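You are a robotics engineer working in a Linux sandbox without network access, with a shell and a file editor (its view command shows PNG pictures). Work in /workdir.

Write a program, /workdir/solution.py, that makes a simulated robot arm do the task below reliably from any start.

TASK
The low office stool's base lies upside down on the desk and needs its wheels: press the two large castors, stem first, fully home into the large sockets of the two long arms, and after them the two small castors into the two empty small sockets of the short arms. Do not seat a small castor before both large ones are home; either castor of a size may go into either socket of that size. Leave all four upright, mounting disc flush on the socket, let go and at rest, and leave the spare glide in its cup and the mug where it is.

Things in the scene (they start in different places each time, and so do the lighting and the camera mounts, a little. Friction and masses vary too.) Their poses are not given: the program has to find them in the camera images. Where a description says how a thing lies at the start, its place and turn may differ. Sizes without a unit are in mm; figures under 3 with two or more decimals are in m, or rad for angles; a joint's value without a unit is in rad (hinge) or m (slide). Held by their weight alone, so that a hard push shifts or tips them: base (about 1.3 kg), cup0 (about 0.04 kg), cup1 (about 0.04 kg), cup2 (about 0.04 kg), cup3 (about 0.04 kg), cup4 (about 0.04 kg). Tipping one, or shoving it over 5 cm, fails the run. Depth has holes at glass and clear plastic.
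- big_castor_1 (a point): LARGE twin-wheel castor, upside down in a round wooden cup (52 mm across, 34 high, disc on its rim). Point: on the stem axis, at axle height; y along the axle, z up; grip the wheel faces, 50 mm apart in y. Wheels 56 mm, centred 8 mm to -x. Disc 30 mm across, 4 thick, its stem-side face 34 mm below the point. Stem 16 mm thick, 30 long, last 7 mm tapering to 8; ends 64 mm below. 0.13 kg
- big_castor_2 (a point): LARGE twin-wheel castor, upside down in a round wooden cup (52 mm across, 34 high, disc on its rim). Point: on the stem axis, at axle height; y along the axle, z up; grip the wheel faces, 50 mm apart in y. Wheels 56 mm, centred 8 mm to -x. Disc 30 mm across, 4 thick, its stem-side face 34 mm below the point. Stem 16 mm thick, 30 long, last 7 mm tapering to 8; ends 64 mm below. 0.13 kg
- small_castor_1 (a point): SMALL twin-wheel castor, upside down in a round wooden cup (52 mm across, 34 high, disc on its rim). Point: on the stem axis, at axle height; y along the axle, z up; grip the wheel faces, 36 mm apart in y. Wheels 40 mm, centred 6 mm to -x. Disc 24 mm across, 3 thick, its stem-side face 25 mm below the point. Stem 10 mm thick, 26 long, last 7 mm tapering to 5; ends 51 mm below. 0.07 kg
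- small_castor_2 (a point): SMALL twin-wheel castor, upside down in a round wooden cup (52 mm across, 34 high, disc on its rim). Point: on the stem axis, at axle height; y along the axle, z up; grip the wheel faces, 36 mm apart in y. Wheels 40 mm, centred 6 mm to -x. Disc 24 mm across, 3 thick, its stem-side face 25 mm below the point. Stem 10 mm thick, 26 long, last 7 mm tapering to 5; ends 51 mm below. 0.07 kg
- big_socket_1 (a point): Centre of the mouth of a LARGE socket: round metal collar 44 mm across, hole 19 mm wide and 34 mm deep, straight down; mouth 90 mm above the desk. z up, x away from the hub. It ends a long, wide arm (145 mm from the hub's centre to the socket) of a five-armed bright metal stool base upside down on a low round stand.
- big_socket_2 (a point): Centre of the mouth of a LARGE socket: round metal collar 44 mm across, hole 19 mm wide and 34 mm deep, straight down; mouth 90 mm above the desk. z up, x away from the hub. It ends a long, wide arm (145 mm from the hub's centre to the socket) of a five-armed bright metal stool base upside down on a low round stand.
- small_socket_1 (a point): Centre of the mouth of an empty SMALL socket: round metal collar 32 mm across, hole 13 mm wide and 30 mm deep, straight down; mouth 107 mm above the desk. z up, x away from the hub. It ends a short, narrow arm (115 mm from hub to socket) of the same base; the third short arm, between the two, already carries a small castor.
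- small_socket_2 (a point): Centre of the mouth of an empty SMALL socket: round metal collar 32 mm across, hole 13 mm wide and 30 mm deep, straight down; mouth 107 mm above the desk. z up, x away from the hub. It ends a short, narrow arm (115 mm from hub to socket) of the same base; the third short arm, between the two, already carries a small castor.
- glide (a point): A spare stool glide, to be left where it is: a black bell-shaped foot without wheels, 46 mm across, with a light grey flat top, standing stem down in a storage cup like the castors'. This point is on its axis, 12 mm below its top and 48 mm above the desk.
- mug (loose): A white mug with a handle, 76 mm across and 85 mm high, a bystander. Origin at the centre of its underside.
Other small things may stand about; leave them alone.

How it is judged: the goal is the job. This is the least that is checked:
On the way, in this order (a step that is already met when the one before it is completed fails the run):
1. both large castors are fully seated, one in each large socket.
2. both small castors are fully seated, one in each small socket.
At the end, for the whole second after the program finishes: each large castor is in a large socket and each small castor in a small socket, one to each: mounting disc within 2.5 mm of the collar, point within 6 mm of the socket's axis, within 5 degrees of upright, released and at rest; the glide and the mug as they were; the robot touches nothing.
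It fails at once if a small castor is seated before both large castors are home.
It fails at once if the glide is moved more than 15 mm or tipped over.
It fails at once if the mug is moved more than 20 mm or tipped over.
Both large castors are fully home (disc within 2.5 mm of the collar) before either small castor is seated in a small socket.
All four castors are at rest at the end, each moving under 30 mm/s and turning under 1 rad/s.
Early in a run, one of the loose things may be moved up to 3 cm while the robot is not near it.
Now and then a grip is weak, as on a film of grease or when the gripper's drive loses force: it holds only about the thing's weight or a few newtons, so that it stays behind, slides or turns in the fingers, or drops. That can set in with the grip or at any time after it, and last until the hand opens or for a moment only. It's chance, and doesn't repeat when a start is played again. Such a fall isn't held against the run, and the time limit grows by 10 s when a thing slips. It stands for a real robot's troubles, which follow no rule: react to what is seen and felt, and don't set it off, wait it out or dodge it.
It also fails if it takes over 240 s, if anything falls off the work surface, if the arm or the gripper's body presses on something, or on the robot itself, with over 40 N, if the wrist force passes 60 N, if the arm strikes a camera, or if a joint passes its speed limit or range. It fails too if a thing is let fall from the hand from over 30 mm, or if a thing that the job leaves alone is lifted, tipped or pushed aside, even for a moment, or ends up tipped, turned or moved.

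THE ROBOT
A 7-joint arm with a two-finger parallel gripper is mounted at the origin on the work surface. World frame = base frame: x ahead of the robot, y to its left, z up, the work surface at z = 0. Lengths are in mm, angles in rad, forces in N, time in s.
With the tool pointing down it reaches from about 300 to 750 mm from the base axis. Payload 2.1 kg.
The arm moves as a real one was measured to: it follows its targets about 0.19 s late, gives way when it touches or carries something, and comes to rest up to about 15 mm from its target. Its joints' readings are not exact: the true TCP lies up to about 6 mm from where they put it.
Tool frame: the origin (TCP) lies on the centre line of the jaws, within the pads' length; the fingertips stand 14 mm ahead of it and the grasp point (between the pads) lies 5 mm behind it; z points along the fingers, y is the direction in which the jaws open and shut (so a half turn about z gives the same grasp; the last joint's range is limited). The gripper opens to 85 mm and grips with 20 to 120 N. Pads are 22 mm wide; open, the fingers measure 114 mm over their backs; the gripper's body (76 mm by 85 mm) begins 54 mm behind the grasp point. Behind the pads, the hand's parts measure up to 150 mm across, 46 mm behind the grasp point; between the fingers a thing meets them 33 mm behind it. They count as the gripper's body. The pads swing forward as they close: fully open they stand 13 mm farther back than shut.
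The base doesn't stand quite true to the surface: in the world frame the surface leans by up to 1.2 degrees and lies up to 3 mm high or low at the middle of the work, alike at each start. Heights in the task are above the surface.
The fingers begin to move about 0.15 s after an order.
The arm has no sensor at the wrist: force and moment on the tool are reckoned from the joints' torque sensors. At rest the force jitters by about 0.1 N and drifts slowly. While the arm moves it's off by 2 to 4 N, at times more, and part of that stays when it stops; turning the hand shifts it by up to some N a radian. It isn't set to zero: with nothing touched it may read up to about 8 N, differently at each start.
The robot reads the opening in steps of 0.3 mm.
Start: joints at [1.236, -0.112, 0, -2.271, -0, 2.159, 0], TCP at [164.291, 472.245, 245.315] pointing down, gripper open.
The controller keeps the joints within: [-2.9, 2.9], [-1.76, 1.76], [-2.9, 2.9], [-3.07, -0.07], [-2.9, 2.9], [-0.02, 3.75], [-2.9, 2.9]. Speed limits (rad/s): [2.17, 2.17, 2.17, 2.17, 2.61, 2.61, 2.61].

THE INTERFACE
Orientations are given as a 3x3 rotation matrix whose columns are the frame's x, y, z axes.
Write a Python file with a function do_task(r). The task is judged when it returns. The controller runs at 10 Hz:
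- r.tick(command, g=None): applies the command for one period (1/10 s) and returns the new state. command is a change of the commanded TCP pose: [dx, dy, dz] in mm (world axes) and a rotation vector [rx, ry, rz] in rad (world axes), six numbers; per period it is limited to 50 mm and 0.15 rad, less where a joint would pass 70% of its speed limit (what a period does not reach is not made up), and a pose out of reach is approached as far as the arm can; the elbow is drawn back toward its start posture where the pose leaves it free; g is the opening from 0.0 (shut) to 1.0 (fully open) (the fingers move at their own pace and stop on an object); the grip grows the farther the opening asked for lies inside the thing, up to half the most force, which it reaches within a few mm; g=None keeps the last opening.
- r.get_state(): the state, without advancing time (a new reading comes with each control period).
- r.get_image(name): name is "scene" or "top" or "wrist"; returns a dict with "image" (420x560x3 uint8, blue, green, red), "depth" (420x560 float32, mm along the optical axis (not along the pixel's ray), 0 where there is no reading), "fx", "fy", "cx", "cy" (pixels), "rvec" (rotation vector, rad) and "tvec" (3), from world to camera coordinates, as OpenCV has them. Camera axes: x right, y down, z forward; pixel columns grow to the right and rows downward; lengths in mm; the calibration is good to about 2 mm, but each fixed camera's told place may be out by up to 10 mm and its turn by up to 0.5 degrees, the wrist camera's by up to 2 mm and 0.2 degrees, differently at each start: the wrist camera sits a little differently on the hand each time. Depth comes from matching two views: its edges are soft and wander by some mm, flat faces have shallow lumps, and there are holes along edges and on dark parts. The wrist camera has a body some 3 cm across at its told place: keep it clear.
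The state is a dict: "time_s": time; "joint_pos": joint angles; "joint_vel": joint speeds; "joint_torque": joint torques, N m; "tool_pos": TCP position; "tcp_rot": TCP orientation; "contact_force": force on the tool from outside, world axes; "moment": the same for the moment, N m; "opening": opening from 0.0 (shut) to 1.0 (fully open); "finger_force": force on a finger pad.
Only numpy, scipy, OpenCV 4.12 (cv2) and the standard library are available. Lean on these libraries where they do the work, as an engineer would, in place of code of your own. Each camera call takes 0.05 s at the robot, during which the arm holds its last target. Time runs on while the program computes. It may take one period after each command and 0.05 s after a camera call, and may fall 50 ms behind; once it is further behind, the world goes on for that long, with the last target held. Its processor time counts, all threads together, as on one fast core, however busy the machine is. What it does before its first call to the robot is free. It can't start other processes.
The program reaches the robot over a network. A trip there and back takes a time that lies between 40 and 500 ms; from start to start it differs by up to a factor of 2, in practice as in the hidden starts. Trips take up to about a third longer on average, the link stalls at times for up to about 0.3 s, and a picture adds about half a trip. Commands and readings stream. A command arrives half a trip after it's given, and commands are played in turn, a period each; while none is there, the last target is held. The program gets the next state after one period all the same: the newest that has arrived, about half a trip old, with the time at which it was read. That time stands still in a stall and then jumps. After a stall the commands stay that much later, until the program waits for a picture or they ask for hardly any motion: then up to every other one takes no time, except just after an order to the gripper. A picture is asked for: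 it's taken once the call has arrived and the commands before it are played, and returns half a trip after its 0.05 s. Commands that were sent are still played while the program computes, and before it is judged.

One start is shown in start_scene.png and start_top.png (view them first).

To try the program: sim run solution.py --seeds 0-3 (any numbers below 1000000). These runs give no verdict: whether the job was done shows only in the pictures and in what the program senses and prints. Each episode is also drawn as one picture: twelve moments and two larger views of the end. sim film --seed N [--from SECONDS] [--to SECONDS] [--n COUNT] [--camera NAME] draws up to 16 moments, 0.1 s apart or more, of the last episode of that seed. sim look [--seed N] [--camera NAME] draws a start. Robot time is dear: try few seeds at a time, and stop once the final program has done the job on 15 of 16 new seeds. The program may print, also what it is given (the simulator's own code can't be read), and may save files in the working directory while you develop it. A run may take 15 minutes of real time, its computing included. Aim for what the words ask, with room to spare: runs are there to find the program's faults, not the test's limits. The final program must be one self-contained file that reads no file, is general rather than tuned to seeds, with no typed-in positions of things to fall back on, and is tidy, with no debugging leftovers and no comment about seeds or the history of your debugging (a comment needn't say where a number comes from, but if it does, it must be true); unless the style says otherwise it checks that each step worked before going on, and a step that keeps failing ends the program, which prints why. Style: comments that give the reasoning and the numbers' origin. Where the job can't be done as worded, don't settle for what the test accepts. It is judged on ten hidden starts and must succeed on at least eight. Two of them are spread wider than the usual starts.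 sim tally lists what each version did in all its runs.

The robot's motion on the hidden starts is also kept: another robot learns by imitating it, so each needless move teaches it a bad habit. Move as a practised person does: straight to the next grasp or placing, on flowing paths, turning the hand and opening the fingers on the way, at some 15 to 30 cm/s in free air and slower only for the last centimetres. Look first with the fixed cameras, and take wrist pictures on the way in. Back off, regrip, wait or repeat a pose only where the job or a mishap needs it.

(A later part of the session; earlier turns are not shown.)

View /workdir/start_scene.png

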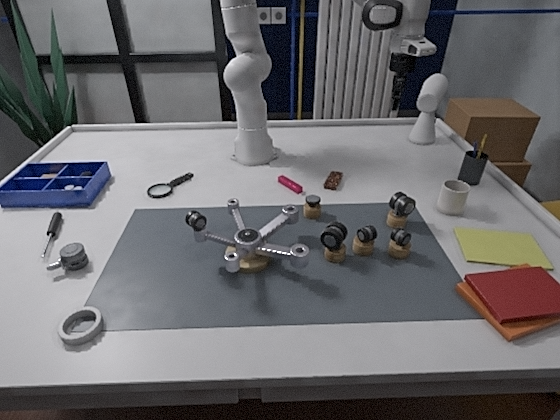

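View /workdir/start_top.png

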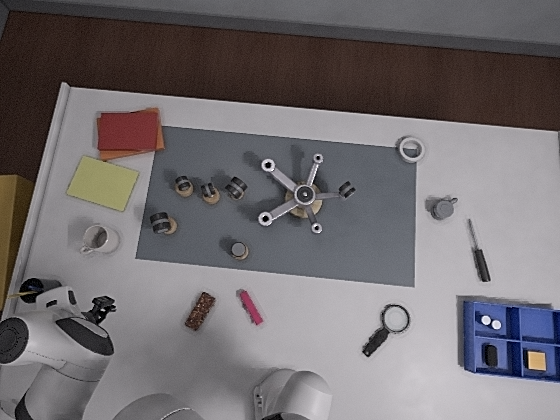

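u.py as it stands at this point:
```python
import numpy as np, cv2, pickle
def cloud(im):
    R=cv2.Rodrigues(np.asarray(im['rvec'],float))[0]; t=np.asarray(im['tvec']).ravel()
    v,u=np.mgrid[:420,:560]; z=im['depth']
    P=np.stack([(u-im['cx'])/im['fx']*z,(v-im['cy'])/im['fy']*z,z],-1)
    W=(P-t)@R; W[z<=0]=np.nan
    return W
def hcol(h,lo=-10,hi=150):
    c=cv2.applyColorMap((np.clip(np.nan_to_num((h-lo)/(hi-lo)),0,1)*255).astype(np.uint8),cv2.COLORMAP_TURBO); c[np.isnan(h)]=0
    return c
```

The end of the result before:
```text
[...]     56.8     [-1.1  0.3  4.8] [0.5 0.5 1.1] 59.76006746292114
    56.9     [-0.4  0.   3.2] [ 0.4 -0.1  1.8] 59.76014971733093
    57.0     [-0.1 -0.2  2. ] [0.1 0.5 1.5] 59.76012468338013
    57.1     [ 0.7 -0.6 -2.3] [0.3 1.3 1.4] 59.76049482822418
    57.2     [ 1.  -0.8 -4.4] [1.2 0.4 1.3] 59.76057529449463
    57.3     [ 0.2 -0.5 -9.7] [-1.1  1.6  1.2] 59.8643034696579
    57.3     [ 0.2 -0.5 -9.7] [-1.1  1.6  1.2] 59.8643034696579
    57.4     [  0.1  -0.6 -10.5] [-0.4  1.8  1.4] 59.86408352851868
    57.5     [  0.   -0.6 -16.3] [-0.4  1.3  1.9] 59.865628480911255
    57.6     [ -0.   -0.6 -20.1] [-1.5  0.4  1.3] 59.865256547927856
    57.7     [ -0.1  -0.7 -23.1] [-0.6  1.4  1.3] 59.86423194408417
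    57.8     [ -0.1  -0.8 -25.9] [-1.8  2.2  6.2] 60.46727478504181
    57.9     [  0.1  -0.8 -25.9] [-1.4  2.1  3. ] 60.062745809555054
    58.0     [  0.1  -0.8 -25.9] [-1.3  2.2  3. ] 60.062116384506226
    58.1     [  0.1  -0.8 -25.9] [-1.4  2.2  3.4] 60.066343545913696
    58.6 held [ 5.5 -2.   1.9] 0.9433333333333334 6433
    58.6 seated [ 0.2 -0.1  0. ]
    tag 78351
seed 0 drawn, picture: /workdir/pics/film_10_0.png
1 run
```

View /workdir/pics/film_10_0.png

```bash
cd /workdir; cat > v6.py <<'E'
from u import *
import sys
np.set_printoptions(precision=1,suppress=True,linewidth=200)
log,ims=pickle.load(open('data/run_%s.pkl'%sys.argv[1],'rb'))
T=[np.vstack([im['image'],hcol(cloud(im)[...,2],-10,250)]) for n,im,k,s in ims if n=='wrist']
sel=[int(a) for a in sys.argv[2].split(',')]
cv2.imwrite('pics/a.png',np.hstack([T[i] for i in sel]))
if len(sys.argv)>3:
  a,b=map(float,sys.argv[3:5]);c=log[0]['tool_pos'].copy()
  for l in log:
    c=c+l['cmd'][:3]
    if a<l['time_s']<b: print('%.2f'%l['time_s'],l['cmd'][:3],'%.2f'%np.linalg.norm(l['cmd'][3:]),c,l['tool_pos'],l['contact_force'],l['g'] and round(l['g']*85),'%.1f %.1f'%(l['opening']*85,l['finger_force']))
E
python3 v6.py 78351 0,1,2,7 0 17
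```

View /workdir/pics/a.png

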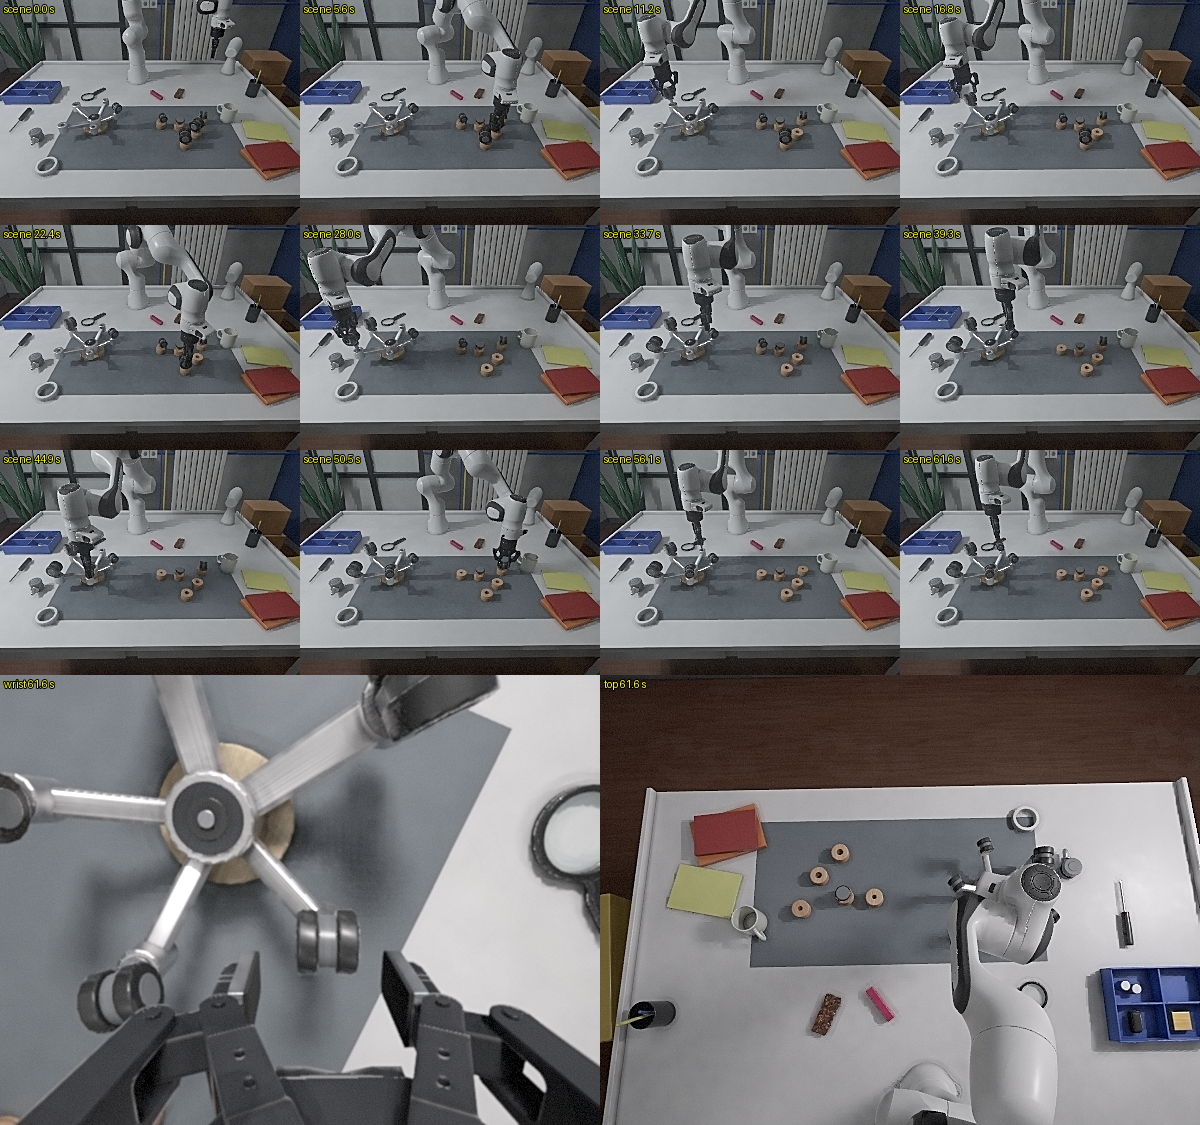

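```text
0.85 [ 3.3 -1.3  3.6] 0.00 [167.1 469.7 247.7] [163.8 470.9 244.1] [ 2.3  2.7 -4.8] 68 85.0 0.0
0.97 [10.3 -3.9  1.4] 0.01 [177.4 465.7 249.1] [163.8 470.9 244.1] [ 2.4  2.8 -4.9] 68 85.0 0.0
1.07 [15.7 -6.  -0.9] 0.02 [193.1 459.7 248.2] [163.8 470.9 244.1] [ 2.3  2.7 -4.8] 68 85.0 0.0
1.14 [20.9 -8.1 -2.9] 0.02 [214.  451.6 245.3] [163.8 470.9 244.1] [ 2.4  2.7 -4.9] 68 85.0 0.0
1.22 [25.5 -9.8 -4.6] 0.02 [239.5 441.8 240.7] [163.9 470.9 244.1] [ 2.5  2.8 -4.9] 68 84.4 0.0
1.37 [ 26.2 -10.1  -5.4] 0.03 [265.8 431.7 235.3] [167.  469.8 244.1] [ 0.6  3.9 -5.4] 68 68.1 0.0
1.48 [ 26.2 -10.1  -5.2] 0.03 [291.9 421.7 230. ] [175.9 466.5 244.1] [ 0.1  3.9 -5.7] 68 68.1 0.0
1.57 [ 26.1 -10.   -5.2] 0.03 [318.  411.7 224.9] [189.5 461.2 244.1] [-0.3  4.3 -5.9] 68 68.1 0.0
1.65 [ 26.1 -10.   -5.8] 0.03 [344.1 401.6 219.1] [206.4 453.9 243.9] [ 2.7  5.  -6.8] 68 68.1 0.0
1.73 [ 26.1 -10.   -6.2] 0.04 [370.2 391.6 212.9] [226.2 444.  242.5] [ 2.7  3.8 -5.5] 68 68.1 0.0
1.86 [ 26.  -10.   -6.3] 0.04 [396.2 381.7 206.5] [258.3 427.6 237.4] [ 2.3  3.4 -5.1] 68 68.1 0.0
1.93 [ 26.  -10.   -6.4] 0.04 [422.3 371.7 200.1] [277.7 418.4 233.5] [ 2.2  3.5 -4.8] 68 68.1 0.0
2.06 [26.1 -9.9 -6.4] 0.03 [448.3 361.8 193.7] [309.7 404.5 226.6] [ 1.7  2.4 -6.2] 68 68.1 0.0
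2.13 [26.1 -9.9 -6.3] 0.03 [474.4 351.8 187.4] [328.7 396.8 222.4] [ 3.   3.9 -6.2] 68 68.1 0.0
2.23 [26.1 -9.9 -6.2] 0.03 [500.5 341.9 181.3] [354.3 386.4 216.7] [ 1.6  3.6 -5.5] 68 68.1 0.0
2.38 [ 26.1 -10.   -6. ] 0.03 [526.6 331.9 175.3] [390.7 371.4 208.2] [ 1.4  3.4 -5.5] 68 68.1 0.0
2.48 [26.  -9.9 -5.6] 0.02 [552.6 322.  169.7] [415.9 361.3 202.2] [ 3.6  2.2 -6. ] 68 68.1 0.0
2.54 [22.2 -8.5 -4.3] 0.02 [574.9 313.6 165.3] [430.6 355.2 198.2] [ 3.2  2.8 -5.7] 68 68.1 0.0
2.63 [17.  -6.5 -2.8] 0.02 [591.9 307.1 162.5] [448.3 348.5 193.4] [ 3.8  2.3 -5.9] 68 68.1 0.0
2.77 [11.8 -4.5 -1.4] 0.01 [603.7 302.6 161.2] [479.  338.1 186.8] [ 1.9  3.9 -5.4] 68 68.1 0.0
2.85 [ 6.5 -2.5 -0.4] 0.00 [610.2 300.2 160.8] [497.8 331.5 183.1] [ 2.8  1.9 -5.5] 68 68.1 0.0
3.55 [-0.1  0.4 -5.2] 0.01 [610.1 300.5 155.6] [609.  293.9 158.1] [ 2.5  3.5 -5.7] None 68.1 0.0
3.62 [-0.2  3.9 -9.8] 0.02 [609.9 304.5 145.8] [609.  295.4 158.6] [ 3.1  1.8 -6.5] None 68.1 0.0
3.70 [ -0.5   2.9 -12.8] 0.02 [609.4 307.4 133. ] [608.8 296.4 159.1] [ 3.1  2.6 -6.2] None 68.1 0.0
3.82 [ 0.1  0.6 -8.2] 0.02 [609.5 308.  124.9] [608.8 296.9 159.6] [ 3.6  2.1 -6.3] None 68.1 0.0
3.95 [ 0.2 -0.2 -5.3] 0.00 [609.8 307.8 119.6] [608.6 297.2 159.3] [ 2.9  2.1 -5.6] None 68.1 0.0
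4.02 [ 0.3 -0.3 -9.7] 0.00 [610.1 307.4 109.9] [607.8 297.9 157.9] [ 3.2  3.6 -4.7] None 68.1 0.0
4.10 [  0.5  -0.4 -11. ] 0.00 [610.6 307.   98.9] [605.7 299.6 153.7] [ 3.8  2.1 -4.8] None 68.1 0.0
4.27 [ 0.9 -0.4 -8.9] 0.00 [611.6 306.6  90. ] [601.4 303.3 138. ] [ 3.8  2.1 -6.2] None 68.1 0.0
4.32 [ 1.5 -0.1 -6.8] 0.00 [613.1 306.6  83.2] [601.  304.2 132.8] [ 2.6  3.4 -6.7] None 68.1 0.0
4.47 [ 1.3 -0.  -7. ] 0.00 [614.3 306.6  76.2] [601.1 305.1 119.6] [ 4.2  2.3 -4.4] None 68.1 0.0
4.56 [ 1.1 -0.1 -3.8] 0.01 [615.4 306.5  72.5] [601.9 304.9 112.3] [ 3.5  2.9 -5.5] None 68.1 0.0
4.63 [ 0.5 -0.   0. ] 0.00 [615.9 306.4  72.5] [602.7 304.7 105.8] [ 2.3  2.8 -5.2] None 68.1 0.0
4.75 [ 0.2 -0.1 -0. ] 0.00 [616.1 306.4  72.5] [604.3 304.5  95.1] [ 3.6  1.8 -6.2] None 68.1 0.0
4.86 [-0.  -0.1 -0. ] 0.00 [616.1 306.3  72.4] [605.7 304.7  86. ] [ 3.2  1.7 -6.1] None 68.1 0.0
4.97 [-0.  -0.2 -0. ] 0.00 [616.1 306.   72.4] [607.  304.8  78.6] [ 2.5  2.4 -6.2] None 68.1 0.0
5.04 [ 0.  -0.2 -0. ] 0.00 [616.1 305.8  72.4] [607.8 304.9  75. ] [ 4.   2.3 -4.9] None 68.1 0.0
5.16 [ 0.  -0.2 -0.1] 0.00 [616.1 305.6  72.3] [608.9 305.   72.3] [ 2.3  1.8 -5.4] 40 68.1 0.0
5.24 [0. 0. 0.] 0.00 [616.1 305.6  72.3] [609.5 305.1  72.2] [ 2.8  2.1 -4.6] None 68.1 0.0
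5.36 [0. 0. 0.] 0.00 [616.1 305.6  72.3] [610.2 305.2  72.2] [ 2.9  2.5 -5.2] None 68.1 0.0
5.42 [0. 0. 0.] 0.00 [616.1 305.6  72.3] [610.4 305.2  72.2] [ 2.8  2.3 -5.1] None 68.1 0.0
5.57 [0. 0. 0.] 0.00 [616.1 305.6  72.3] [610.9 305.1  72.2] [ 3.1  2.  -5.4] None 68.1 0.0
5.67 [0. 0. 0.] 0.00 [616.1 305.6  72.3] [611.2 305.   72.2] [ 3.2  2.1 -5.4] None 56.3 0.0
5.75 [0. 0. 0.] 0.00 [616.1 305.6  72.3] [611.7 305.3  72.9] [ 3.9  3.1 -4.3] None 49.0 62.6
5.87 [-0.1  0.1  5.2] 0.00 [616.  305.7  77.5] [611.6 305.3  72.4] [ 3.4  3.7 -3.3] None 49.0 62.8
5.97 [-1.1 -0.5  9.5] 0.01 [614.9 305.2  87.1] [611.6 305.3  72.3] [ 2.9  2.5 -2.9] None 49.0 62.8
6.06 [-0.7 -0.3 10.6] 0.00 [614.2 304.9  97.7] [611.7 305.3  72.3] [ 2.7  3.  -2.3] None 49.0 62.9
6.16 [-0.5 -0.1  8.8] 0.00 [613.7 304.8 106.5] [611.7 305.3  72.3] [ 2.7  3.3 -2.7] None 49.0 62.9
6.27 [-0.3 -0.4  7.9] 0.00 [613.4 304.4 114.4] [611.8 305.3  72.4] [ 3.3  2.9 -4.8] None 49.0 62.9
6.33 [-0.7 -2.5 13. ] 0.00 [612.6 301.9 127.4] [611.9 305.3  72.5] [ 3.7  3.4 -6.6] None 49.0 62.9
6.46 [-1.9 -7.8 17. ] 0.00 [610.7 294.1 144.4] [612.8 305.2  74.7] [ 3.  3. -7.] None 49.0 62.8
6.57 [ -4.  -15.5  18.4] 0.00 [606.8 278.6 162.8] [615.2 306.3  81.7] [ 2.7  2.8 -7.6] None 49.0 62.8
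6.66 [ -6.  -22.3  16.6] 0.00 [600.8 256.3 179.4] [616.9 307.4  90.3] [ 3.9  4.  -6.7] None 49.0 62.8
6.77 [ -6.9 -24.8  13. ] 0.01 [593.8 231.5 192.4] [617.4 307.8 101.3] [ 2.5  2.3 -7.8] None 49.0 62.8
6.87 [ -6.9 -25.7  10.4] 0.00 [586.9 205.8 202.9] [617.4 306.6 112.9] [ 2.2  4.9 -7.3] None 49.0 62.8
6.96 [ -6.6 -26.1   8.5] 0.00 [580.3 179.8 211.3] [617.7 303.  126. ] [ 2.5  3.  -7.3] None 49.0 62.8
7.02 [ -6.4 -26.4   7. ] 0.00 [573.9 153.3 218.3] [617.8 298.3 135.7] [ 3.9  3.6 -7.6] None 49.0 62.8
7.17 [ -6.4 -26.7   5.8] 0.00 [567.5 126.7 224.2] [615.4 275.3 162.4] [ 4.5  4.9 -5.8] None 49.0 62.8
7.27 [ -6.3 -26.8   4.8] 0.00 [561.2  99.8 229. ] [611.4 251.7 179.1] [ 4.   4.7 -4.6] None 49.0 62.8
7.36 [ -6.3 -27.    4. ] 0.00 [554.9  72.9 233. ] [606.4 226.6 191.8] [ 3.3  3.6 -5.8] None 49.0 62.7
7.44 [ -6.3 -27.1   3.2] 0.00 [548.5  45.8 236.2] [601.  202.9 201. ] [ 4.   2.2 -6.7] None 49.0 62.7
7.54 [ -6.4 -27.1   2.6] 0.00 [542.2  18.7 238.8] [593.9 174.8 209.3] [ 3.1  3.3 -7. ] None 49.0 62.7
7.64 [ -6.4 -27.2   2. ] 0.00 [535.8  -8.5 240.8] [586.5 147.3 215.4] [ 4.3  2.9 -6.4] None 49.0 62.7
7.72 [ -6.4 -27.2   1.4] 0.00 [529.5 -35.7 242.2] [581.1 126.9 219.2] [ 4.1  2.8 -6.8] None 49.0 62.7
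7.87 [ -6.4 -27.2   0.9] 0.00 [523.1 -62.9 243. ] [570.3  86.  225.3] [ 3.8  3.4 -6.3] None 49.0 62.7
7.96 [ -6.3 -27.2   0.4] 0.00 [516.8 -90.2 243.4] [563.9  60.8 228.4] [ 2.4  2.1 -6. ] None 49.0 62.7
8.07 [ -6.3 -27.2  -0.2] 0.00 [ 510.5 -117.4  243.3] [556.2  30.8 231.5] [ 2.8  2.5 -6.4] None 49.0 62.7
8.17 [ -6.3 -27.2  -0.7] 0.00 [ 504.2 -144.6  242.6] [549.1   3.2 233.8] [ 2.9  2.5 -6.4] None 49.0 62.7
8.26 [ -6.3 -27.2  -1.3] 0.00 [ 497.9 -171.8  241.2] [542.6 -22.1 235.3] [ 4.   3.3 -6.6] None 49.0 62.7
8.37 [ -6.3 -27.1  -2.1] 0.00 [ 491.6 -199.   239.1] [534.8 -51.8 236.6] [ 4.   2.2 -6.8] None 49.0 62.7
8.47 [ -6.1 -26.6  -3. ] 0.00 [ 485.5 -225.6  236.1] [527.5 -79.1 237.2] [ 4.5  2.3 -7. ] None 49.0 62.7
8.57 [ -5.1 -22.3  -3.5] 0.00 [ 480.4 -247.9  232.6] [ 520.2 -106.3  237.3] [ 3.9  2.2 -6.1] None 49.0 62.7
8.65 [ -3.9 -16.8  -3.7] 0.00 [ 476.5 -264.6  228.9] [ 514.1 -128.9  237.1] [ 3.4  2.6 -5.6] None 49.0 62.7
8.75 [ -2.6 -11.3  -3.3] 0.00 [ 473.9 -276.   225.6] [ 506.3 -155.8  236.7] [ 4.3  3.5 -7.3] None 49.0 62.7
8.86 [-1.4 -6.2 -2.3] 0.00 [ 472.5 -282.1  223.2] [ 496.6 -184.4  236.6] [ 4.3  2.3 -5.2] None 49.0 62.7
9.52 [-1.8 -5.1 -1.2] 0.00 [ 470.7 -287.2  222.1] [ 461.7 -278.1  220.1] [ 3.7  1.8 -7.6] None 49.0 62.6
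9.62 [  1.9 -11.   -3.3] 0.01 [ 472.6 -298.3  218.8] [ 462.6 -277.7  219.9] [ 3.3  1.8 -6.8] None 49.0 62.6
9.72 [ -1.7 -14.3  -5.8] 0.01 [ 470.9 -312.6  213. ] [ 463.3 -277.3  220.2] [ 3.2  1.  -6.6] None 49.0 62.6
9.82 [ -2.7 -12.8  -8. ] 0.01 [ 468.1 -325.4  205. ] [ 463.5 -277.4  220.4] [ 3.3  1.1 -6.2] None 49.0 62.6
9.90 [-1.3 -6.8 -8.1] 0.00 [ 466.8 -332.3  196.9] [ 463.3 -278.   220.4] [ 3.   1.7 -5.5] None 49.0 62.6
10.02 [ 0.2 -1.1 -5.2] 0.00 [ 467.  -333.3  191.7] [ 463.6 -282.9  219.8] [ 2.1  2.7 -6.7] None 49.0 62.6
10.12 [-0.  -0.  -4.7] 0.00 [ 467.  -333.4  187.1] [ 463.  -290.5  217.9] [ 4.7  4.3 -6.2] None 49.0 62.6
10.22 [ 0.2 -0.1 -4.7] 0.00 [ 467.2 -333.5  182.4] [ 461.6 -302.4  213.5] [ 3.9  2.2 -6.5] None 49.0 62.6
10.32 [ 0.3 -0.1 -4.7] 0.00 [ 467.5 -333.6  177.7] [ 458.9 -314.7  206.6] [ 3.3  3.  -5.1] None 49.0 62.6
10.43 [ 0.3 -0.1 -4.4] 0.00 [ 467.7 -333.7  173.3] [ 456.3 -324.   198.2] [ 3.4  2.4 -6.2] None 49.0 62.6
10.52 [ 0.4 -0.  -0. ] 0.00 [ 468.2 -333.7  173.3] [ 455.5 -328.1  191.3] [ 2.5  2.4 -7. ] None 49.0 62.6
10.61 [ 0.7 -0.1  0. ] 0.00 [ 468.9 -333.7  173.3] [ 456.3 -328.6  185.9] [ 4.   2.2 -5.8] None 49.0 62.6
10.72 [ 0.3 -0.2  0. ] 0.00 [ 469.2 -333.9  173.3] [ 458.4 -327.6  180.7] [ 3.2  2.8 -5. ] None 49.0 62.6
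10.82 [-0.5 -0.5  0. ] 0.00 [ 468.7 -334.5  173.3] [ 459.9 -327.   177.3] [ 3.2  2.5 -5.1] None 49.0 62.6
10.92 [-0.8 -0.6 -0. ] 0.00 [ 467.9 -335.   173.3] [ 460.7 -327.1  173.9] [ 3.5  3.3 -6.9] None 49.0 62.6
10.97 [-0.7 -0.4 -0.1] 0.00 [ 467.2 -335.5  173.3] [ 460.9 -327.2  172.4] [ 3.9  2.8 -7.3] None 49.0 62.6
11.05 [-0.5 -0.2 -0.3] 0.00 [ 466.7 -335.7  173. ] [ 461.2 -327.4  171.3] [ 3.7  2.6 -7.3] None 49.0 62.6
11.17 [-0.3 -0.1 -0.2] 0.00 [ 466.4 -335.8  172.8] [ 461.7 -327.6  171.1] [ 2.7  2.2 -7.6] None 49.0 62.6
11.30 [-0.1 -0.  -0.1] 0.00 [ 466.3 -335.8  172.7] [ 462.1 -328.   171. ] [ 2.   2.3 -7.5] None 49.0 62.6
11.41 [-0.2  0.  -0. ] 0.00 [ 466.2 -335.7  172.7] [ 461.9 -328.7  170.9] [ 2.3  2.7 -7.4] None 49.0 62.6
11.51 [-0.2  0.   0. ] 0.00 [ 465.9 -335.7  172.8] [ 461.6 -329.3  170.8] [ 2.7  2.8 -7.5] None 49.0 62.6
11.61 [-0.3  0.1  0. ] 0.00 [ 465.6 -335.6  172.8] [ 461.4 -329.9  170.8] [ 2.8  3.2 -6.7] None 49.0 62.6
11.72 [-0.3  0.1  0. ] 0.00 [ 465.3 -335.5  172.8] [ 461.3 -330.2  170.6] [ 3.5  3.  -6.7] None 49.0 62.6
11.82 [-0.4  0.1 -0. ] 0.00 [ 464.9 -335.3  172.8] [ 461.5 -330.1  170.5] [ 3.8  3.  -6.7] None 49.0 62.6
11.93 [-0.4  0.  -0. ] 0.00 [ 464.5 -335.3  172.7] [ 461.7 -329.9  170.4] [ 4.3  3.  -6.8] None 49.0 62.6
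12.00 [-0.4 -0.1  0. ] 0.00 [ 464.1 -335.4  172.7] [ 461.9 -329.7  170.4] [ 4.3  2.7 -7.1] None 49.0 62.6
12.12 [-0.4 -0.1  0. ] 0.00 [ 463.7 -335.5  172.8] [ 462.1 -329.5  170.3] [ 4.3  2.6 -7. ] None 49.0 62.6
12.22 [-0.4 -0.1  0.1] 0.00 [ 463.3 -335.6  172.8] [ 462.3 -329.4  170.2] [ 4.1  2.8 -7.2] None 49.0 62.6
12.32 [-0.4 -0.1  0.1] 0.00 [ 462.9 -335.6  172.9] [ 462.3 -329.3  170.1] [ 3.4  3.4 -6.9] None 49.0 62.6
12.38 [-0.4 -0.   0.1] 0.00 [ 462.4 -335.7  173. ] [ 462.4 -329.2  170.1] [ 3.1  3.1 -6.3] None 49.0 62.6
12.53 [-0.4 -0.   0.1] 0.00 [ 462.1 -335.7  173.1] [ 462.5 -329.1  170. ] [ 3.7  3.1 -6.7] None 49.0 62.6
12.62 [-0.5 -0.   0.1] 0.00 [ 461.6 -335.7  173.1] [ 462.3 -329.3  169.9] [ 3.7  3.3 -6.8] None 49.0 62.6
12.68 [-0.4  0.   0.1] 0.00 [ 461.2 -335.7  173.2] [ 462.2 -329.5  169.9] [ 3.7  3.2 -6.8] None 49.0 62.6
12.82 [-0.3  0.1  0.1] 0.00 [ 461.  -335.7  173.3] [ 461.9 -330.   169.8] [ 4.4  3.8 -6.6] None 49.0 62.6
12.92 [-0.3  0.2  0.1] 0.00 [ 460.7 -335.5  173.4] [ 461.7 -330.2  169.7] [ 4.   2.7 -6.3] None 49.0 62.6
12.98 [-0.2  0.1 -3.1] 0.00 [ 460.5 -335.4  170.2] [ 461.5 -330.4  169.7] [ 4.4  2.5 -6.2] None 49.0 62.6
13.11 [ 0.  -0.1 -3.4] 0.00 [ 460.5 -335.5  166.8] [ 461.2 -330.7  169.5] [ 4.5  2.9 -5.9] None 49.0 62.6
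13.21 [ 0.  -0.1 -3.4] 0.00 [ 460.6 -335.5  163.4] [ 461.  -330.9  169.4] [ 4.2  2.5 -6. ] None 49.0 62.6
13.32 [ 0.  -0.1 -3.4] 0.00 [ 460.6 -335.6  159.9] [ 460.7 -331.   169.2] [ 3.4  1.9 -6. ] None 49.0 62.6
13.42 [ 0.  -0.1 -3.4] 0.00 [ 460.6 -335.7  156.5] [ 460.6 -331.   168.8] [ 2.6  2.6 -5.8] None 49.0 62.6
13.48 [ 0.  -0.1 -3.4] 0.00 [ 460.7 -335.8  153.1] [ 460.4 -330.9  168.2] [ 2.3  2.8 -5.9] None 49.0 62.6
13.62 [ 0.  -0.1 -3.4] 0.00 [ 460.7 -335.8  149.6] [ 459.6 -330.2  165.8] [ 3.9  1.3 -6.5] None 49.0 62.6
13.72 [ 0.  -0.1 -3.4] 0.00 [ 460.7 -335.9  146.2] [ 458.7 -329.6  163.6] [ 4.3  2.4 -6.9] None 49.0 62.6
13.82 [ 0.  -0.1 -3.4] 0.00 [ 460.8 -336.   142.8] [ 458.1 -329.2  161.3] [ 3.7  2.4 -6.1] None 49.0 62.6
13.88 [ 0.  -0.1 -3.4] 0.00 [ 460.8 -336.1  139.4] [ 457.9 -329.   159.3] [ 3.2  4.3 -5.2] None 49.0 62.6
14.02 [ 0.  -0.1 -2.9] 0.00 [ 460.8 -336.1  136.5] [ 457.6 -329.   154.8] [ 3.4  3.3 -6.7] None 49.0 62.6
14.12 [0. 0. 0.] 0.00 [ 460.8 -336.1  136.5] [ 457.6 -329.1  151.2] [ 3.   2.9 -6. ] None 49.0 62.6
14.21 [0. 0. 0.] 0.00 [ 460.8 -336.1  136.5] [ 457.7 -329.2  147.9] [ 3.1  2.8 -6.3] None 49.0 62.6
14.30 [0. 0. 0.] 0.00 [ 460.8 -336.1  136.5] [ 457.7 -329.3  144.6] [ 2.7  2.5 -6.1] None 49.0 62.6
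14.41 [0. 0. 0.] 0.00 [ 460.8 -336.1  136.5] [ 457.8 -329.5  141. ] [ 4.   1.7 -5.9] None 49.0 62.6
14.53 [0. 0. 0.] 0.00 [ 460.8 -336.1  136.5] [ 457.8 -329.6  137.4] [ 3.2  2.3 -5.9] None 49.0 62.6
14.62 [0. 0. 0.] 0.00 [ 460.8 -336.1  136.5] [ 457.8 -329.7  135.9] [ 3.2  1.8 -6.9] None 49.0 62.6
14.71 [0. 0. 0.] 0.00 [ 460.8 -336.1  136.5] [ 457.9 -329.7  135.6] [ 2.8  2.5 -5.8] None 49.0 62.8
14.80 [0. 0. 0.] 0.00 [ 460.8 -336.1  136.5] [ 458.  -329.7  135.6] [ 3.2  2.2 -6.5] None 49.0 62.9
15.40 [0. 0. 0.] 0.00 [ 460.8 -336.1  136.5] [ 458.1 -329.8  135.5] [ 2.7  2.3 -4.3] 68 49.0 62.8
15.57 [0. 0. 0.] 0.00 [ 460.8 -336.1  136.5] [ 458.  -329.8  135.5] [ 2.8  2.3 -4.3] None 49.0 62.8
15.65 [0. 0. 0.] 0.00 [ 460.8 -336.1  136.5] [ 458.1 -329.8  135.5] [ 2.8  2.2 -4.2] None 49.0 62.8
15.76 [0. 0. 0.] 0.00 [ 460.8 -336.1  136.5] [ 458.  -329.8  135.5] [ 2.9  2.4 -4.2] None 49.0 62.8
15.87 [0. 0. 0.] 0.00 [ 460.8 -336.1  136.5] [ 458.1 -329.8  135.5] [ 2.9  2.3 -5.5] None 57.2 0.0
15.97 [0.  0.  5.2] 0.00 [ 460.8 -336.1  141.7] [ 458.3 -329.9  135.6] [ 3.2  2.8 -5.9] None 67.8 0.0
16.05 [ 0.4 -0.2  9.7] 0.00 [ 461.3 -336.4  151.3] [ 458.3 -330.   135.6] [ 2.9  2.8 -5.9] None 68.1 0.0
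16.12 [ 0.3 -0.1 11.5] 0.00 [ 461.5 -336.5  162.8] [ 458.3 -330.   135.6] [ 3.   2.9 -5.9] None 68.1 0.0
16.21 [ 0.2 -0.   6.9] 0.00 [ 461.7 -336.5  169.7] [ 458.3 -330.   135.6] [ 3.   2.8 -5.9] None 68.1 0.0
16.37 [0.8 1.9 9. ] 0.00 [ 462.5 -334.6  178.7] [ 458.3 -330.   135.5] [ 2.8  2.8 -5.6] 68 68.1 0.0
16.40 [ 3.6  8.9 10.6] 0.01 [ 466.2 -325.7  189.3] [ 458.3 -330.   135.5] [ 2.8  2.8 -5.8] 68 68.1 0.0
16.52 [ 6.7 16.7  8.2] 0.01 [ 472.9 -309.   197.6] [ 459.6 -330.9  137.7] [ 3.5  2.3 -6.9] 68 68.1 0.0
16.65 [ 8.8 23.1  5.5] 0.01 [ 481.6 -285.8  203. ] [ 462.9 -332.9  146.1] [ 3.3  3.4 -6.4] 68 68.1 0.0
16.75 [ 9.2 26.2  2.9] 0.02 [ 490.9 -259.6  205.9] [ 464.4 -333.6  155.4] [ 3.1  2.8 -6.1] 68 68.1 0.0
16.87 [ 9.2 26.3  1.1] 0.02 [ 500.1 -233.4  207.1] [ 465.5 -332.5  166.5] [ 3.9  1.3 -4.8] 68 68.1 0.0
16.96 [ 9.6 25.8 -0. ] 0.02 [ 509.7 -207.6  207. ] [ 467.4 -328.4  175.4] [ 1.8  0.3 -6. ] 68 68.1 0.0
```

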